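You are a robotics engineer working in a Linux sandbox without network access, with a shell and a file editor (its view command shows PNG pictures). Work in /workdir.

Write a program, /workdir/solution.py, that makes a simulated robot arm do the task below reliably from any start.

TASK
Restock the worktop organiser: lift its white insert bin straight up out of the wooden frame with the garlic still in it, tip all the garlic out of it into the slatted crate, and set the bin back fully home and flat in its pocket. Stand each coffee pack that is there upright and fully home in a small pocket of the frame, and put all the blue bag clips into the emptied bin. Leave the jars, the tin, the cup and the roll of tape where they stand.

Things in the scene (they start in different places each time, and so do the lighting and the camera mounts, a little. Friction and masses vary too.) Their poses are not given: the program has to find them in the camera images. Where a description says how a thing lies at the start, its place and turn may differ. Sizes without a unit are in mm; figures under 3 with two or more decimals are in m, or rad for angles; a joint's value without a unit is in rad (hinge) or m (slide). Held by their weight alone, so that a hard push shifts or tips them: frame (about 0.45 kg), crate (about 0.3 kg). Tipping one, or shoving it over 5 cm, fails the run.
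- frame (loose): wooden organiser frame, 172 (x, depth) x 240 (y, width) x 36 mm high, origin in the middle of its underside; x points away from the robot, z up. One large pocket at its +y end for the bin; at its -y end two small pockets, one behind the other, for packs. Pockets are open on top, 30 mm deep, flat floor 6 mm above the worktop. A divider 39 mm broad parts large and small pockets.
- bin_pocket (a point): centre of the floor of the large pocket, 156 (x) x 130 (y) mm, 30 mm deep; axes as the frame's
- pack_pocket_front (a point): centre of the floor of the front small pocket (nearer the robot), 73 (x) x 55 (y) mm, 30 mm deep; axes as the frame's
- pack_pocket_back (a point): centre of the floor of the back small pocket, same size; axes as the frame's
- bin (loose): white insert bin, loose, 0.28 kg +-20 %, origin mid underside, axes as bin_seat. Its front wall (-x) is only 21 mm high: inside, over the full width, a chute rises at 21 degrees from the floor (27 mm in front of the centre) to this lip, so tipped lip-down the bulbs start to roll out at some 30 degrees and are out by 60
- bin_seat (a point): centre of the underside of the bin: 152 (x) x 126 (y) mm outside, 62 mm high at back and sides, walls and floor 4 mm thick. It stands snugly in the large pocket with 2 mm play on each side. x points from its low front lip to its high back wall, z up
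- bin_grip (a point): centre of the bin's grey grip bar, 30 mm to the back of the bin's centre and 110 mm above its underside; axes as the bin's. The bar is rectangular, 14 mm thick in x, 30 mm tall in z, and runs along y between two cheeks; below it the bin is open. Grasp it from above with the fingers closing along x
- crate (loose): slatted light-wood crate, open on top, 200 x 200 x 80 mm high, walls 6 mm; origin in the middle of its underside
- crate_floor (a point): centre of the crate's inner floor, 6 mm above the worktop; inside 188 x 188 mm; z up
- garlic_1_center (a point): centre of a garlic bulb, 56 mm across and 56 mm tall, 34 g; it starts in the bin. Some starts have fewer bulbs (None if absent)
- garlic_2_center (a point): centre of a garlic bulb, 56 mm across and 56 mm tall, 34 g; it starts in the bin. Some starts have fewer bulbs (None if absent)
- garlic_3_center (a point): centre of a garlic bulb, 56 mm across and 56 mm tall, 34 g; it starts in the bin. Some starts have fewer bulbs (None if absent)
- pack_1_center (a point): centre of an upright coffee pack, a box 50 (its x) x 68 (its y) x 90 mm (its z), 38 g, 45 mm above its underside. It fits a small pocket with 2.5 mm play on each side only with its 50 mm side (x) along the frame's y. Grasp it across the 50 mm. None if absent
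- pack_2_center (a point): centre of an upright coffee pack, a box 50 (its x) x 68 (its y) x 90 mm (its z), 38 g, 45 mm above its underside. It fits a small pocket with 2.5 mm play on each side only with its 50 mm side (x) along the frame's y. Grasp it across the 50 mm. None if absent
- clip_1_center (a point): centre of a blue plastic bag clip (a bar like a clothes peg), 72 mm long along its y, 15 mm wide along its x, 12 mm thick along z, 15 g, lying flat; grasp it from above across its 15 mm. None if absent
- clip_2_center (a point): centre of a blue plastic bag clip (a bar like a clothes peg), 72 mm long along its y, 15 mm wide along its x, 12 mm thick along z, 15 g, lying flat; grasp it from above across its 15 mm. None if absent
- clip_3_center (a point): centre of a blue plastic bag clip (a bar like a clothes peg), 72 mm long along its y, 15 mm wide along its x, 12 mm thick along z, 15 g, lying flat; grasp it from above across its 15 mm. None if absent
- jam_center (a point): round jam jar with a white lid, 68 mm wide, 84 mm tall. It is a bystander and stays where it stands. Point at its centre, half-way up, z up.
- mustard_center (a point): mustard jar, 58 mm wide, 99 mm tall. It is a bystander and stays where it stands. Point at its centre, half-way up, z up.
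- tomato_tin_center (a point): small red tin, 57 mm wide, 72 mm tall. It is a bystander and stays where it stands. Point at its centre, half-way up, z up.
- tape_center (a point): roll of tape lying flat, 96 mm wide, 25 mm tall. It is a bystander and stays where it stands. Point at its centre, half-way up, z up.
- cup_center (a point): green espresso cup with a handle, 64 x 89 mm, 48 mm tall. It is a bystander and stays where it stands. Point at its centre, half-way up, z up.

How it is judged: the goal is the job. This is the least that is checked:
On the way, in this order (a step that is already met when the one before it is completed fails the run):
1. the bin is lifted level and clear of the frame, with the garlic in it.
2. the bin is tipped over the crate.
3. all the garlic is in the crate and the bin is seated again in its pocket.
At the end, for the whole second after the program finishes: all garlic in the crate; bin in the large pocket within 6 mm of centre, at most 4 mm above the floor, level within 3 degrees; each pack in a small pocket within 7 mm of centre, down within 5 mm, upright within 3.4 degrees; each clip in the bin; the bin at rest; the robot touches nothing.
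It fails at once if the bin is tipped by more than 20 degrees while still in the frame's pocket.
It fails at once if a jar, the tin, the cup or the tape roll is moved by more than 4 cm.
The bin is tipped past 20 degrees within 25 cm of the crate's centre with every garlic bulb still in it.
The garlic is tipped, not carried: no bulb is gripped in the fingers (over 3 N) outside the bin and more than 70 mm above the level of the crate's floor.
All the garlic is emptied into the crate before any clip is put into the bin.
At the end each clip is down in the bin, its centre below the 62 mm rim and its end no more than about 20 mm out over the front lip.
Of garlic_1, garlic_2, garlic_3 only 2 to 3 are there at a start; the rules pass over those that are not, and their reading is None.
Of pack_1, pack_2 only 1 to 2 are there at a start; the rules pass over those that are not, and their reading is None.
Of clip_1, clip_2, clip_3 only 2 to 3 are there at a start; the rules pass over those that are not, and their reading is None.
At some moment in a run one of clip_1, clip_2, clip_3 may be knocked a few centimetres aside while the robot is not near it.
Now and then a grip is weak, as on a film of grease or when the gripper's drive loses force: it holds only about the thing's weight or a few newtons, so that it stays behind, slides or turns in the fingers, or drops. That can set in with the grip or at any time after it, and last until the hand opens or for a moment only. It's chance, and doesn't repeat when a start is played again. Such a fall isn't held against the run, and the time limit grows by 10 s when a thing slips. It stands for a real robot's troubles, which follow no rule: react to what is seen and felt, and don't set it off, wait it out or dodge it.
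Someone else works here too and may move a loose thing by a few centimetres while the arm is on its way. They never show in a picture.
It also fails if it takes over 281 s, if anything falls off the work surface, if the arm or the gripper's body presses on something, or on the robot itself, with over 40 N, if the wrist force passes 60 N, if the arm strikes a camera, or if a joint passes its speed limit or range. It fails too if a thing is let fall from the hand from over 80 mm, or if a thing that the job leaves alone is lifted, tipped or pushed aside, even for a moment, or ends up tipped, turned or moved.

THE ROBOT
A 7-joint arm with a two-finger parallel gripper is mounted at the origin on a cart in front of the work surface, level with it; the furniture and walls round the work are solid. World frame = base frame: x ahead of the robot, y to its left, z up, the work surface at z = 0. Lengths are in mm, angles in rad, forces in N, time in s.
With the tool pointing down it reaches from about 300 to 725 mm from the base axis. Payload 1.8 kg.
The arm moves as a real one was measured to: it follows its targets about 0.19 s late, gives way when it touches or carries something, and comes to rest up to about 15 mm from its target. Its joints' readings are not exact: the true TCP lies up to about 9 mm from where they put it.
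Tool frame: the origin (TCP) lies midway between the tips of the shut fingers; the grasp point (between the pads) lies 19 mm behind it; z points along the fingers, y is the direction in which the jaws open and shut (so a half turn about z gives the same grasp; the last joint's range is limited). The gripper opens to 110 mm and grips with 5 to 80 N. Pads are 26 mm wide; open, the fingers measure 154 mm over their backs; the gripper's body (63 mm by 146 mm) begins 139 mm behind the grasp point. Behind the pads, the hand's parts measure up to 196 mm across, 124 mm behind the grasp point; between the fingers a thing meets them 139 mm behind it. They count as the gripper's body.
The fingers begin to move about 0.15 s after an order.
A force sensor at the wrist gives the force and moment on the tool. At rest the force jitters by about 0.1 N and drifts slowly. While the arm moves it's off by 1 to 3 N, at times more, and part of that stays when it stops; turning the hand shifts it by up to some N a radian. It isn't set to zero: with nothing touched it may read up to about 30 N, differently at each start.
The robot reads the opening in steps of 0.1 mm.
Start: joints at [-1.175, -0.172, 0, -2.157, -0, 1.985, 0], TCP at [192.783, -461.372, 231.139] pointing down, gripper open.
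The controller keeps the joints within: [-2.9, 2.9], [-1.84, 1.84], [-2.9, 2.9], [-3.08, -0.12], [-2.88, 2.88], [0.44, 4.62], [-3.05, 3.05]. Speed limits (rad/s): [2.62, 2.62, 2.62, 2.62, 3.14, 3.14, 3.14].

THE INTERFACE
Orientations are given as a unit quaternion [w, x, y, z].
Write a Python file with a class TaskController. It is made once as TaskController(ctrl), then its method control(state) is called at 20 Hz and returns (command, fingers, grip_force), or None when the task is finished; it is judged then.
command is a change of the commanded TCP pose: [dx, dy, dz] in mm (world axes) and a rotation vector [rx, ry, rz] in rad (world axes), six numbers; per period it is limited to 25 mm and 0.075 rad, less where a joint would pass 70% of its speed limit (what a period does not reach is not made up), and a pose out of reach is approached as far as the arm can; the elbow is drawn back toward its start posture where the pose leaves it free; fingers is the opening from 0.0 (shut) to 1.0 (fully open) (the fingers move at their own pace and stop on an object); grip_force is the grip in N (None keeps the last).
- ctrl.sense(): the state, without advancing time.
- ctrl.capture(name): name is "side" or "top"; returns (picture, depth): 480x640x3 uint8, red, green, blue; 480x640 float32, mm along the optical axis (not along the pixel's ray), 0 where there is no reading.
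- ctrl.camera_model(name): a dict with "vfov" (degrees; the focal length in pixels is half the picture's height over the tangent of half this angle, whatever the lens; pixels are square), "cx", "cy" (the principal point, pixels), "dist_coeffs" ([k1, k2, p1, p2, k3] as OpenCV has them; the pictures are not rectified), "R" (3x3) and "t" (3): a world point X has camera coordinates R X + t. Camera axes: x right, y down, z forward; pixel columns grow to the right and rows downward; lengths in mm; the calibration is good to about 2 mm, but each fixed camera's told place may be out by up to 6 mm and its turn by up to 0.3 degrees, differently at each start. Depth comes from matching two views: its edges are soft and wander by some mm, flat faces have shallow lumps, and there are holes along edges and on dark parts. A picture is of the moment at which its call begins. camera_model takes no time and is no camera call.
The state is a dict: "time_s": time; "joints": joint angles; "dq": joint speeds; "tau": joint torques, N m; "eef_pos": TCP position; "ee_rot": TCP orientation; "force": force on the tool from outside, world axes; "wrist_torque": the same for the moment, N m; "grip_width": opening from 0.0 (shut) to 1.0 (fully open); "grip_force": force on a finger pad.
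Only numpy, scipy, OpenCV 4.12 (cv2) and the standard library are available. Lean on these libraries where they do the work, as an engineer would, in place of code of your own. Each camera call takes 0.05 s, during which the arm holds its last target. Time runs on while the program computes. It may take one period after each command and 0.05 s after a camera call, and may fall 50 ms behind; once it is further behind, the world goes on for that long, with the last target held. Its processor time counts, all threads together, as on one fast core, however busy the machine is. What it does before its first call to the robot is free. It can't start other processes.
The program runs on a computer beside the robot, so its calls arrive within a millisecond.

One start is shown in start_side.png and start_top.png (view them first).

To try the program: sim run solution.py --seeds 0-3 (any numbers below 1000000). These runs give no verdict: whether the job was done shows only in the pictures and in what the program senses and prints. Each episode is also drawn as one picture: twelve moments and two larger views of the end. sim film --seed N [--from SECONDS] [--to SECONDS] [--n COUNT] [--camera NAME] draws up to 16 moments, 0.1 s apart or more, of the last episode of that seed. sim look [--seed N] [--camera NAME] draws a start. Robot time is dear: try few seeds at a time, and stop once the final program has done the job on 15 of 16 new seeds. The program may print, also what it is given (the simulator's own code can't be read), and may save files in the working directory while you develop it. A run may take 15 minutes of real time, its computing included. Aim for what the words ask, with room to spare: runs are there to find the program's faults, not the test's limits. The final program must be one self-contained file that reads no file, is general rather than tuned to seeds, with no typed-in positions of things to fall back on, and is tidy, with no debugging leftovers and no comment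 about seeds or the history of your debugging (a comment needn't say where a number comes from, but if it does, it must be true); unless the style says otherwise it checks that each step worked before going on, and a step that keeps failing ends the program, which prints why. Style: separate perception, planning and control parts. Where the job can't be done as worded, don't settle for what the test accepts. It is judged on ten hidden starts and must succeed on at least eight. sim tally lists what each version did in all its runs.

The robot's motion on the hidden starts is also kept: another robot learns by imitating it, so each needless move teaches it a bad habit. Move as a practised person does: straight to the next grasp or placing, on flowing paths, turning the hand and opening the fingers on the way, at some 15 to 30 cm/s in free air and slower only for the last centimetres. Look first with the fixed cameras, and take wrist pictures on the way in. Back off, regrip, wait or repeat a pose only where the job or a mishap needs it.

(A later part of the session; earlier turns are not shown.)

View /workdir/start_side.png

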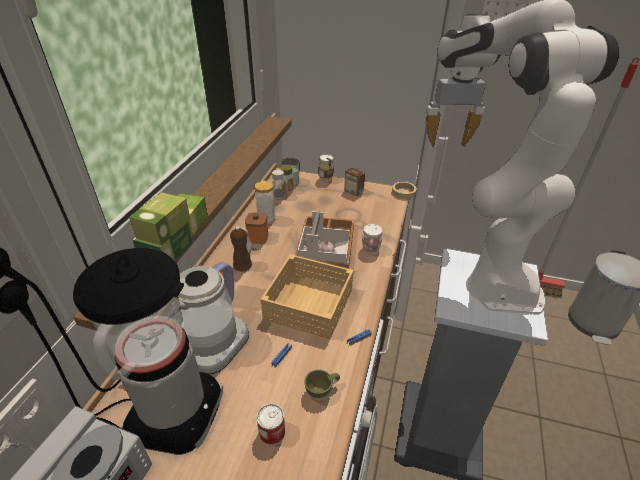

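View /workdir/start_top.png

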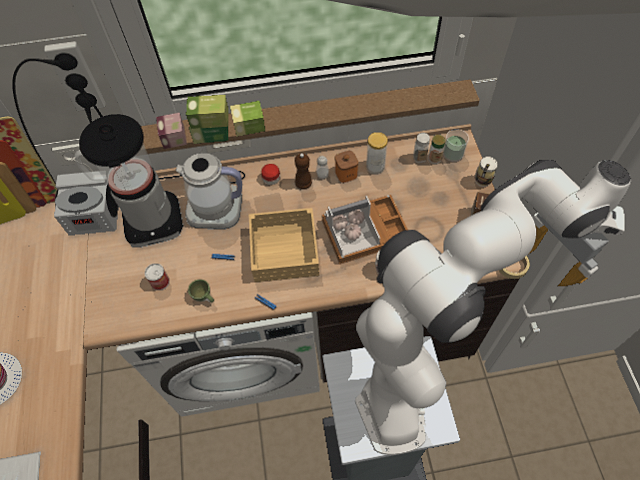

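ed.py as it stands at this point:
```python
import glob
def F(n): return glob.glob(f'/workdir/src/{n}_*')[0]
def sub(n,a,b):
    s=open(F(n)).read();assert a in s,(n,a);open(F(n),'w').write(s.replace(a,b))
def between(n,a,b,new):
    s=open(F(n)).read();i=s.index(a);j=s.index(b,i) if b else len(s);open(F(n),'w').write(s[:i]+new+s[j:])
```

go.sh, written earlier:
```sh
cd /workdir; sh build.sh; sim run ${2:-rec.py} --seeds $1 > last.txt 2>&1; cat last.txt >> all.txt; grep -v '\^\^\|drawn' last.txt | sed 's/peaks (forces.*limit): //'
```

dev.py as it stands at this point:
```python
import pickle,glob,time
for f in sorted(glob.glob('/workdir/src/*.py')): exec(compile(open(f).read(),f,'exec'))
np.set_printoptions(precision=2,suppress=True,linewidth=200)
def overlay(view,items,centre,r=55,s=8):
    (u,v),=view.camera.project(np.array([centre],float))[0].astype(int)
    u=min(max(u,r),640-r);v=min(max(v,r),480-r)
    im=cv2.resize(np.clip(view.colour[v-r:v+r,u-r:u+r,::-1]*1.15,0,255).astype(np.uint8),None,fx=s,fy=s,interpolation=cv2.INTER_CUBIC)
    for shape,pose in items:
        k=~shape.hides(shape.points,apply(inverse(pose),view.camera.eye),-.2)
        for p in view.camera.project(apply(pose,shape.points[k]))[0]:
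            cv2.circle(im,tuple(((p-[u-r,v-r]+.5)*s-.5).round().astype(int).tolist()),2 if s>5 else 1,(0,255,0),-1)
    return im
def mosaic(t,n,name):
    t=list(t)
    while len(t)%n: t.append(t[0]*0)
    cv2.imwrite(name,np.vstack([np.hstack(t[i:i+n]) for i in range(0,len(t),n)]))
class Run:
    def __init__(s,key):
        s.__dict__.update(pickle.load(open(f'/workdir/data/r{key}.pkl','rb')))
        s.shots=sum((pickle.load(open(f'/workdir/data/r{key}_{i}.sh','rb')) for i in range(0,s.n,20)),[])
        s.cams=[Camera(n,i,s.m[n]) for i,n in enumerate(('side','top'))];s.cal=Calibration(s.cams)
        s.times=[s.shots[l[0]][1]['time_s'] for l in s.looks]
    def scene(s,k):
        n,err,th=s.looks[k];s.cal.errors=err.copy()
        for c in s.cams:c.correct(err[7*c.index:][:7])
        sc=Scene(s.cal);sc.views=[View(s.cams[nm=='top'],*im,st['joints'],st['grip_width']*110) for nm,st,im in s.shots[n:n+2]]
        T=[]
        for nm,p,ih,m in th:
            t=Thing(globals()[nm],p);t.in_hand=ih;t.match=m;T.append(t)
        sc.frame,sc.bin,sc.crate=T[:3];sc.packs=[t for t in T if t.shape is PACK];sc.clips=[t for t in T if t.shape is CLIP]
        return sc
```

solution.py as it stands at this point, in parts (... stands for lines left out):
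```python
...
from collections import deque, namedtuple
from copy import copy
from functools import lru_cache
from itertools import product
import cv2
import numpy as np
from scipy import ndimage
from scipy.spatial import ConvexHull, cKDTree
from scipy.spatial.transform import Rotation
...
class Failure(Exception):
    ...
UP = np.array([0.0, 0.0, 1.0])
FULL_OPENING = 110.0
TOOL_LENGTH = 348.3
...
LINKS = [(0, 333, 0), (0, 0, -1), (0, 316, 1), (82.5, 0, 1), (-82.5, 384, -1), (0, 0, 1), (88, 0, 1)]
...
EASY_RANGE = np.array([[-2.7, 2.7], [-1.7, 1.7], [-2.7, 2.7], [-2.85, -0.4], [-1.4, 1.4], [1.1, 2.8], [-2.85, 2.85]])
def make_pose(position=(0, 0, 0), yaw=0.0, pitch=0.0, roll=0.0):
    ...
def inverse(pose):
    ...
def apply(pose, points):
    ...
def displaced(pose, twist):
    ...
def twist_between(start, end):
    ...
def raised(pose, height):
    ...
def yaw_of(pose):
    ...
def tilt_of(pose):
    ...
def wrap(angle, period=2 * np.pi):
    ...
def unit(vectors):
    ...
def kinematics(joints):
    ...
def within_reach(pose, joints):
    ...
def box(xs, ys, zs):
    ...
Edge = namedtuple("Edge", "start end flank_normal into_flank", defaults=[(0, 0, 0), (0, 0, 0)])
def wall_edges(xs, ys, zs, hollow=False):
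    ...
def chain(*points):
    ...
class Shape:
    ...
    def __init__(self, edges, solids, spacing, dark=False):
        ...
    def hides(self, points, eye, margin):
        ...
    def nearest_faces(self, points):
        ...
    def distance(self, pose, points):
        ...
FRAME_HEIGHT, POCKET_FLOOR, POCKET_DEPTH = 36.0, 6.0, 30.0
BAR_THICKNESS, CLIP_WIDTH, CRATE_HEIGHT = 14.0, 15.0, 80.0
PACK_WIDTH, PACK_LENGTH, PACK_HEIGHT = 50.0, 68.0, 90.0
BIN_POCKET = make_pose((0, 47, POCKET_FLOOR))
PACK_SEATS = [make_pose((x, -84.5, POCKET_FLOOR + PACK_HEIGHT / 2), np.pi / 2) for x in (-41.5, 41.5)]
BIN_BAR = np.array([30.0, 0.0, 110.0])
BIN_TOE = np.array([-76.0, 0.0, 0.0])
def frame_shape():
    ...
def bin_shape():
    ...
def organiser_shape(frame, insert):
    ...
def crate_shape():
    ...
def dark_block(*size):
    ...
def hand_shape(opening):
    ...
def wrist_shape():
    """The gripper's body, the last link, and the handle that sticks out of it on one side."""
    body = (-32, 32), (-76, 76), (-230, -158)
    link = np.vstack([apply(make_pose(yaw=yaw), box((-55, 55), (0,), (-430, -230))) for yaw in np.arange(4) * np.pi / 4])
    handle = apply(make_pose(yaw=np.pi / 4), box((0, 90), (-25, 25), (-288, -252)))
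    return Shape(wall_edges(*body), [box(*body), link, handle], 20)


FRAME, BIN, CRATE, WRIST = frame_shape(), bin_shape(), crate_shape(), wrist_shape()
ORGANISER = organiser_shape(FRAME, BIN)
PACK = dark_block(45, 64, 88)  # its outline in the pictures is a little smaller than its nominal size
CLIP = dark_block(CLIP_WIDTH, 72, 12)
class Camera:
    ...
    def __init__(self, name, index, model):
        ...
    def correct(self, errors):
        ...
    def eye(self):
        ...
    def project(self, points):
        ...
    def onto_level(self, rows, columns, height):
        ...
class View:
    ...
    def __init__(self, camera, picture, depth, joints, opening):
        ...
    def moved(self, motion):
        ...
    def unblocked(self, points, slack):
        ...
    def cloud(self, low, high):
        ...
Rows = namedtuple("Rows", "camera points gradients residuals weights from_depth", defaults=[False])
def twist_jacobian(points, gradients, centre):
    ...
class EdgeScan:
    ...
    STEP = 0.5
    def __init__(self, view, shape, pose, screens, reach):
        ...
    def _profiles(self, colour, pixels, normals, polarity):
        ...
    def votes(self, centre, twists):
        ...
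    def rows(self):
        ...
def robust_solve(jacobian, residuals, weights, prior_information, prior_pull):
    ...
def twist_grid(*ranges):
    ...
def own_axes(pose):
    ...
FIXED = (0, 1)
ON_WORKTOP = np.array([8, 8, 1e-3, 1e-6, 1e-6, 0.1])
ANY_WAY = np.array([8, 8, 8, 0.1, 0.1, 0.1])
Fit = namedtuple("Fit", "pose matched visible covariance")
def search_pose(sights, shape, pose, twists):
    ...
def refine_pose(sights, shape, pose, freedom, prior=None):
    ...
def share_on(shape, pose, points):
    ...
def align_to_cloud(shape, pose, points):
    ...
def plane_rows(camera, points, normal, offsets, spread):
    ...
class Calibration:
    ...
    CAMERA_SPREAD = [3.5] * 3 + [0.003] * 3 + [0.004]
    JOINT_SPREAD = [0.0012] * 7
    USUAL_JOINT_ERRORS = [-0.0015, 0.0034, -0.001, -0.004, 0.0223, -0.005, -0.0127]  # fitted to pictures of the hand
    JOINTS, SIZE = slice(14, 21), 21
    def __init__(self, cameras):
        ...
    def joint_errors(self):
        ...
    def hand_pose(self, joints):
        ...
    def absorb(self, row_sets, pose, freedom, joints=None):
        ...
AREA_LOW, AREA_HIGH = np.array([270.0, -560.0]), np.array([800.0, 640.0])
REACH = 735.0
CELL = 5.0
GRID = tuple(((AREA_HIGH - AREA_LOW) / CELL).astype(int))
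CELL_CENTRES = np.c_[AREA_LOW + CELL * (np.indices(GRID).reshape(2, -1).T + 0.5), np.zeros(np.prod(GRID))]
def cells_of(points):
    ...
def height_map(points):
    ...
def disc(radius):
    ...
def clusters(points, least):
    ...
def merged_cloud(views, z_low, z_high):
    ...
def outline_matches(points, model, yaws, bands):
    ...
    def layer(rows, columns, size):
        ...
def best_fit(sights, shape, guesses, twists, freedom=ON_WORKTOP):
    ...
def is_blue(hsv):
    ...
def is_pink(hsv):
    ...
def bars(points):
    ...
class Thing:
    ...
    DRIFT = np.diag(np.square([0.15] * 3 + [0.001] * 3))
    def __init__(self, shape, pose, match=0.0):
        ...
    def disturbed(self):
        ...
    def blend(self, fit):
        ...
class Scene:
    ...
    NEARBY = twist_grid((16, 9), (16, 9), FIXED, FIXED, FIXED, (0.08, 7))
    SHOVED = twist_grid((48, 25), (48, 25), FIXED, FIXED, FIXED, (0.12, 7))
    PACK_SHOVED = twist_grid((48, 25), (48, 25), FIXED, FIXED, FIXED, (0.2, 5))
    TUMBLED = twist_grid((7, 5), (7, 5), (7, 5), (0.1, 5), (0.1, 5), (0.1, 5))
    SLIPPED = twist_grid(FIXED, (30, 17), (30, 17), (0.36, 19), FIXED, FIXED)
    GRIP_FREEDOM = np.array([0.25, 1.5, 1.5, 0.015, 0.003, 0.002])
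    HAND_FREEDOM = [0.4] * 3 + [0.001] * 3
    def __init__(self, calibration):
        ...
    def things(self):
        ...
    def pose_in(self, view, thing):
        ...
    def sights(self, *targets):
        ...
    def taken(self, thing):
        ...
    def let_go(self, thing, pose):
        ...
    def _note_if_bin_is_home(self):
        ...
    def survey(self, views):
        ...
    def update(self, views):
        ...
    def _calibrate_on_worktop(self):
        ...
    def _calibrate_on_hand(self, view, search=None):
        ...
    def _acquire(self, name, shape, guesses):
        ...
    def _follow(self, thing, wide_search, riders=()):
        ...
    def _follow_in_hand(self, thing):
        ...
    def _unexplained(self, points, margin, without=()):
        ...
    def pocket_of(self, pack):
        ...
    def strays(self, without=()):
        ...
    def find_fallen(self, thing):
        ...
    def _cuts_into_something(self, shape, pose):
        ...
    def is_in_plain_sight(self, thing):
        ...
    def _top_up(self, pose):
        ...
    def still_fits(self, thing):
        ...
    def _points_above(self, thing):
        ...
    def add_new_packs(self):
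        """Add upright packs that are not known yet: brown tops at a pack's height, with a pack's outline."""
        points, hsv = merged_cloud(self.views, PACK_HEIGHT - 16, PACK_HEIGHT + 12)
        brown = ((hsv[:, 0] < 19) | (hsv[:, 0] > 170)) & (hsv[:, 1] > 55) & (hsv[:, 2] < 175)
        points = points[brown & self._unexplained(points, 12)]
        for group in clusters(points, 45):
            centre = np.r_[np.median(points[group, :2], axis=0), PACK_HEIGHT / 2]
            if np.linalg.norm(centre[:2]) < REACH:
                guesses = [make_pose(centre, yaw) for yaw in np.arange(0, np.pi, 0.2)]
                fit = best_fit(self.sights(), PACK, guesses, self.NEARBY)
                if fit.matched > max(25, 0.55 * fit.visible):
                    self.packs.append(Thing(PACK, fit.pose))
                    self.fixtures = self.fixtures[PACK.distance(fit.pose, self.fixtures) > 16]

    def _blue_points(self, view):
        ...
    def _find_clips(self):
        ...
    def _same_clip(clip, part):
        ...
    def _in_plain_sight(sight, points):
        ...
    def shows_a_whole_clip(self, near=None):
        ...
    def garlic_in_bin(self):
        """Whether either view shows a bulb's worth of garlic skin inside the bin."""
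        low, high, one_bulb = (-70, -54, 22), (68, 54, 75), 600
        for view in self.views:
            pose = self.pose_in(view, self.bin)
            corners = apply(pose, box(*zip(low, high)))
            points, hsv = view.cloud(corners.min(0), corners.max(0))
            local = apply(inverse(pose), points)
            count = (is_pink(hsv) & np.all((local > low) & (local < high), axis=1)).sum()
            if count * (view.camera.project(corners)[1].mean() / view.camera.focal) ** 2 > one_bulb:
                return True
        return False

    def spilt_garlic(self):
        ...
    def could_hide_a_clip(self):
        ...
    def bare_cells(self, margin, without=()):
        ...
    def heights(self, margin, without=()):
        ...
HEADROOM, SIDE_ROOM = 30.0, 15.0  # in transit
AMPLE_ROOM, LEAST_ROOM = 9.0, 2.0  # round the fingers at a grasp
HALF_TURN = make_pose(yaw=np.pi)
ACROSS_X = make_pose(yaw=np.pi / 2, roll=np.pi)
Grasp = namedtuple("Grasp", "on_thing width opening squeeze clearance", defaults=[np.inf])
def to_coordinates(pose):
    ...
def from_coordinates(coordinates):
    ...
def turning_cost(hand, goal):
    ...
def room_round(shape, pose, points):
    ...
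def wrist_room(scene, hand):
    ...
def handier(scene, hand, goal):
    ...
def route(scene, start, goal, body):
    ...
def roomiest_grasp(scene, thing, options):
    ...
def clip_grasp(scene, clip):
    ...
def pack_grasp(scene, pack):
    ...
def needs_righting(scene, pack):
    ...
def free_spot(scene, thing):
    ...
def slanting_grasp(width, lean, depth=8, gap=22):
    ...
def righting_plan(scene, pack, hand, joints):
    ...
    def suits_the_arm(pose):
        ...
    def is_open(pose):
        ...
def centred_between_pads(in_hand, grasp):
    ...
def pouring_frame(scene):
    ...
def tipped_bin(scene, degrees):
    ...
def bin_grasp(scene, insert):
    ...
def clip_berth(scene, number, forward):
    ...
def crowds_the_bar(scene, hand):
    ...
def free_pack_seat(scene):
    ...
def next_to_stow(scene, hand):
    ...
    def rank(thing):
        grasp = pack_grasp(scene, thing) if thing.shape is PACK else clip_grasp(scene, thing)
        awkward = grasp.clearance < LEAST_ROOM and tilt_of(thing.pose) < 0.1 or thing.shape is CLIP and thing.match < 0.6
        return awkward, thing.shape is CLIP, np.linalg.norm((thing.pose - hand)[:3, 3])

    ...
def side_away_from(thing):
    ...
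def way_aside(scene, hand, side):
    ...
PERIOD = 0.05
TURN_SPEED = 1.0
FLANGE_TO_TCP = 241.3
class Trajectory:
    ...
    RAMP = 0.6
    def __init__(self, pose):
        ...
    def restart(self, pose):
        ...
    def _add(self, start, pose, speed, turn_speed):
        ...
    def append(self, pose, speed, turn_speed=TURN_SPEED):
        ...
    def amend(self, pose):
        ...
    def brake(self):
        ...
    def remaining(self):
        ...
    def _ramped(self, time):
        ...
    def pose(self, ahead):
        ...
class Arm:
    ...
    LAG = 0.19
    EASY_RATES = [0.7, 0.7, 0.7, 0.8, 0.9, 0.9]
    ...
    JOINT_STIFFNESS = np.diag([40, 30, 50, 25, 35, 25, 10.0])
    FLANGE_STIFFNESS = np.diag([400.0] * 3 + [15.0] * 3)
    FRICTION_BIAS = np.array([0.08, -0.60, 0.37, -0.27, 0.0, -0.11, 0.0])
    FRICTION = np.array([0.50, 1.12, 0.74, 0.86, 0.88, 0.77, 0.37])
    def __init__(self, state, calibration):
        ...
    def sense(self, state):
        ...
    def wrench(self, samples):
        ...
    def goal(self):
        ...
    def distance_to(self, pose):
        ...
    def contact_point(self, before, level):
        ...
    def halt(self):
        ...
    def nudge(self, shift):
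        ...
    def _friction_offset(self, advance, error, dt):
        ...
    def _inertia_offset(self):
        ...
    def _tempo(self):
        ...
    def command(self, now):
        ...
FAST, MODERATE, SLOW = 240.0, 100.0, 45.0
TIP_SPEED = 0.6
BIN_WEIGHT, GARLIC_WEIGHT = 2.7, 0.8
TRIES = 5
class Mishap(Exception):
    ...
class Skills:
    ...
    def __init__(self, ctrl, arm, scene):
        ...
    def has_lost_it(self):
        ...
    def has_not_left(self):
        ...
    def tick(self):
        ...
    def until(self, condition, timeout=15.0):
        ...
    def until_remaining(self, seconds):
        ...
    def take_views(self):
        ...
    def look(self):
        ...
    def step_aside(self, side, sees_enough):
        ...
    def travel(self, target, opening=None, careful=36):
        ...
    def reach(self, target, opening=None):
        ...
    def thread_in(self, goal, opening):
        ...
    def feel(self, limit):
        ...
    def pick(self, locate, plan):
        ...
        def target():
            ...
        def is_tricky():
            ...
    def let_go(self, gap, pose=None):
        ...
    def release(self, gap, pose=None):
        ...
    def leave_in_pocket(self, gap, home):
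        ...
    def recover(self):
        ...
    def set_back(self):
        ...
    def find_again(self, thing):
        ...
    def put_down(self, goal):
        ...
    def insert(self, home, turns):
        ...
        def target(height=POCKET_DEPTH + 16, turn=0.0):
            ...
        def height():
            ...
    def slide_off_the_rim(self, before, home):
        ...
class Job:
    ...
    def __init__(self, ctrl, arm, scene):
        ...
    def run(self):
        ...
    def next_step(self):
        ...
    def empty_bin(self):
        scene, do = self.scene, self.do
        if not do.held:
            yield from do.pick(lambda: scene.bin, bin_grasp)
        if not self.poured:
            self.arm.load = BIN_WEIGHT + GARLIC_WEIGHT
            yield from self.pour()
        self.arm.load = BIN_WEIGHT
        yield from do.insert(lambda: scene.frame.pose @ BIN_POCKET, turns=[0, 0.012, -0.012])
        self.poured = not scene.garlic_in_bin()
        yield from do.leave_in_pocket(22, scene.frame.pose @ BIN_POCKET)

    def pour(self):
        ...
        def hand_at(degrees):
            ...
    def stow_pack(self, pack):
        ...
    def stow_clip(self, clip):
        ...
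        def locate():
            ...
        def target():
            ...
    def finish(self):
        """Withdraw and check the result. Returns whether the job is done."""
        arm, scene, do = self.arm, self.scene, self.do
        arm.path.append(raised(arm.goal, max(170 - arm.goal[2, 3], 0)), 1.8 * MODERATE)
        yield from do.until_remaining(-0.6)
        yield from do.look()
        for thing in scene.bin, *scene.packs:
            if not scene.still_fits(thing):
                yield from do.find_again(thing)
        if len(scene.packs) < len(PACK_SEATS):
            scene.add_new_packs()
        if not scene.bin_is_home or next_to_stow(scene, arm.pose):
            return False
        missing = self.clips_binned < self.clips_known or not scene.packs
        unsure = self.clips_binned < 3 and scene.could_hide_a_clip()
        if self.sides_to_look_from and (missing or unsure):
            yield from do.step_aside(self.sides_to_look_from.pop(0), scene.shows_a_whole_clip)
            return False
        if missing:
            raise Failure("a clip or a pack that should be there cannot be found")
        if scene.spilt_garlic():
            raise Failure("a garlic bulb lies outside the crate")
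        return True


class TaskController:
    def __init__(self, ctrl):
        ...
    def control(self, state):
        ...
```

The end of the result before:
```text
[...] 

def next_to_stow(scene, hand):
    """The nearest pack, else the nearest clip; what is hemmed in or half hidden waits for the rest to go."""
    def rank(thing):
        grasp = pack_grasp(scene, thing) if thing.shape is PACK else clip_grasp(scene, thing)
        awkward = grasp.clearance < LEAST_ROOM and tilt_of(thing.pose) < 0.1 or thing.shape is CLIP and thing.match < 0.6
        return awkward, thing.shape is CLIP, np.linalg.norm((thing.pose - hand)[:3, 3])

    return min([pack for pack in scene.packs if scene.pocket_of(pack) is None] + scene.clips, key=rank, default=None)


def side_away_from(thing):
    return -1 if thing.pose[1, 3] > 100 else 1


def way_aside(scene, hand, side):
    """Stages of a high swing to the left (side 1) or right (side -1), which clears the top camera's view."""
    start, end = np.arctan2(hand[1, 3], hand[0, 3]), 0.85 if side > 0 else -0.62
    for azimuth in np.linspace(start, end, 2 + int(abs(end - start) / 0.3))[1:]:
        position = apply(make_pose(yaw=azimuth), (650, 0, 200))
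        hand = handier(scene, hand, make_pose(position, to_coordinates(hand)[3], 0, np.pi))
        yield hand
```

```bash
cd /workdir && python - <<'E'
from ed import *
sub(1,"""    link = np.vstack([apply(make_pose(yaw=yaw), box((-55, 55), (0,), (-430, -230))) for yaw in np.arange(4) * np.pi / 4])
""","""    link = np.array([(55 * np.cos(a), 55 * np.sin(a), z) for a in np.arange(8) * np.pi / 4 for z in (-430, -230)])
""")
sub(4,"""        awkward = grasp.clearance < LEAST_ROOM and tilt_of(thing.pose) < 0.1 or thing.shape is CLIP and thing.match < 0.6
        return awkward, thing""","""        hemmed_in = grasp.clearance < LEAST_ROOM and tilt_of(thing.pose) < 0.1
        half_hidden = thing.shape is CLIP and thing.match < 0.6
        return hemmed_in or half_hidden, thing""")
sub(6,"""        if len(scene.packs) < len(PACK_SEATS):
            scene.add_new_packs()
""","""        scene.add_new_packs()
""")
sub(6,"""do.leave_in_pocket(22, scene.frame.pose @ BIN_POCKET)
""","""do.leave_in_pocket(22, scene.frame.pose @ BIN_POCKET)
        scene.add_new_packs()
""")
sub(3,"            if np.linalg.norm(centre[:2]) < REACH:\n                guesses","            if np.linalg.norm(centre[:2]) < REACH and len(self.packs) < len(PACK_SEATS):\n                guesses")
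sub(3,"low, high, one_bulb = (-70, -54, 22), (68, 54, 75), 600","low, high = (-70, -54, 22), (68, 54, 75)\n        one_bulb = 600  # square mm")
E
rm data/r*; sh go.sh 75,65,87-92 | grep -v ' w[0-9]'; python - <<'E'
from dev import *
import re
keys=re.findall(r'key (\d+)',open('last.txt').read())[2:4];im=np.full((1000,1900,3),255,np.uint8)
for n,key in enumerate(keys):
    L=pickle.load(open(f'data/r{key}.pkl','rb'))['log'];t=np.array([l[0]['time_s'] for l in L])
    for col,y in ((200,0,0),[np.linalg.norm(kinematics(l[0]['joints'])[1][:3]@l[0]['dq']) for l in L]),((0,0,200),[l[3][2,3] for l in L]),((0,150,0),[l[0]['grip_width']*110 for l in L]):
        cv2.polylines(im,[np.int32(np.c_[t*1880/t[-1],490+500*n-1.5*np.array(y)])],0,col,2)
    for g in 0,150,300: cv2.line(im,(0,int(490+500*n-1.5*g)),(1900,int(490+500*n-1.5*g)),(150,150,150))
cv2.imwrite('c.png',im)
E
```

View /workdir/c.png

```text
seed 75: ran (68.65 s, 0.65 s of it while the program computed)
  {'wrist_N': 7.77, 'joint_speed': 0.51}; upsets: ['crate was moved 33 mm at 2.2 s', 'clip_1 knocked at 53.9 s']
  printed:
    Mishap at 56.0 s: the clip is no longer there
    Done: 2 pack(s) and 3 clips put away
    key 16428
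seed 65: ran (72.11 s, 1.06 s of it while the program computed)
  {'wrist_N': 6.99, 'joint_speed': 0.52}; upsets: ['crate was moved 23 mm at 9.5 s', 'clip_3 knocked at 30.8 s']
  printed:
    Mishap at 33.7 s: the clip is no longer there
    Mishap at 36.2 s: the clip is no longer there
    Mishap at 48.5 s: the clip is no longer there
    Done: 1 pack(s) and 2 clips put away
    key 16802
seed 87: ran (64.03 s, 0.88 s of it while the program computed)
  {'wrist_N': 7.46, 'joint_speed': 0.54}; upsets: ['crate was moved 30 mm at 3.4 s', 'clip_1 knocked at 12.4 s']
  printed:
    Done: 2 pack(s) and 3 clips put away
    key 14916
seed 88: ran (51.36 s, 0.71 s of it while the program computed)
  {'wrist_N': 7.59, 'joint_speed': 0.54}; upsets: ['crate was moved 24 mm at 3.1 s', 'clip_3 knocked at 43.6 s']
  printed:
    Caught on the rim at 23.5 s; easing it in
    Done: 1 pack(s) and 2 clips put away
    key 16337
seed 89: ran (58.85 s, 0.7 s of it while the program computed)
  {'wrist_N': 7.82, 'joint_speed': 0.49}; upsets: ['crate was moved 17 mm at 8.4 s', 'clip_1 knocked at 11.8 s']
  printed:
    Mishap at 4.7 s: the grip gave way
    Done: 2 pack(s) and 2 clips put away
    key 16671
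seed 90: ran (46.14 s, 0.74 s of it while the program computed)
  {'wrist_N': 9.0, 'joint_speed': 0.53}; upsets: ['crate was moved 30 mm at 2.4 s']
  printed:
    Done: 1 pack(s) and 2 clips put away
    key 13243
seed 91: ran (55.04 s, 0.74 s of it while the program computed)
  {'wrist_N': 8.1, 'joint_speed': 0.5}; upsets: ['crate was moved 15 mm at 8.3 s', 'clip_3 knocked at 25.9 s']
  printed:
    Done: 2 pack(s) and 2 clips put away
    key 15488
seed 92: ran (57.02 s, 0.62 s of it while the program computed)
  {'wrist_N': 7.8, 'joint_speed': 0.56}; upsets: ['clip_1 knocked at 10.5 s']
  printed:
    Done: 1 pack(s) and 3 clips put away
    key 18087
8 run
```

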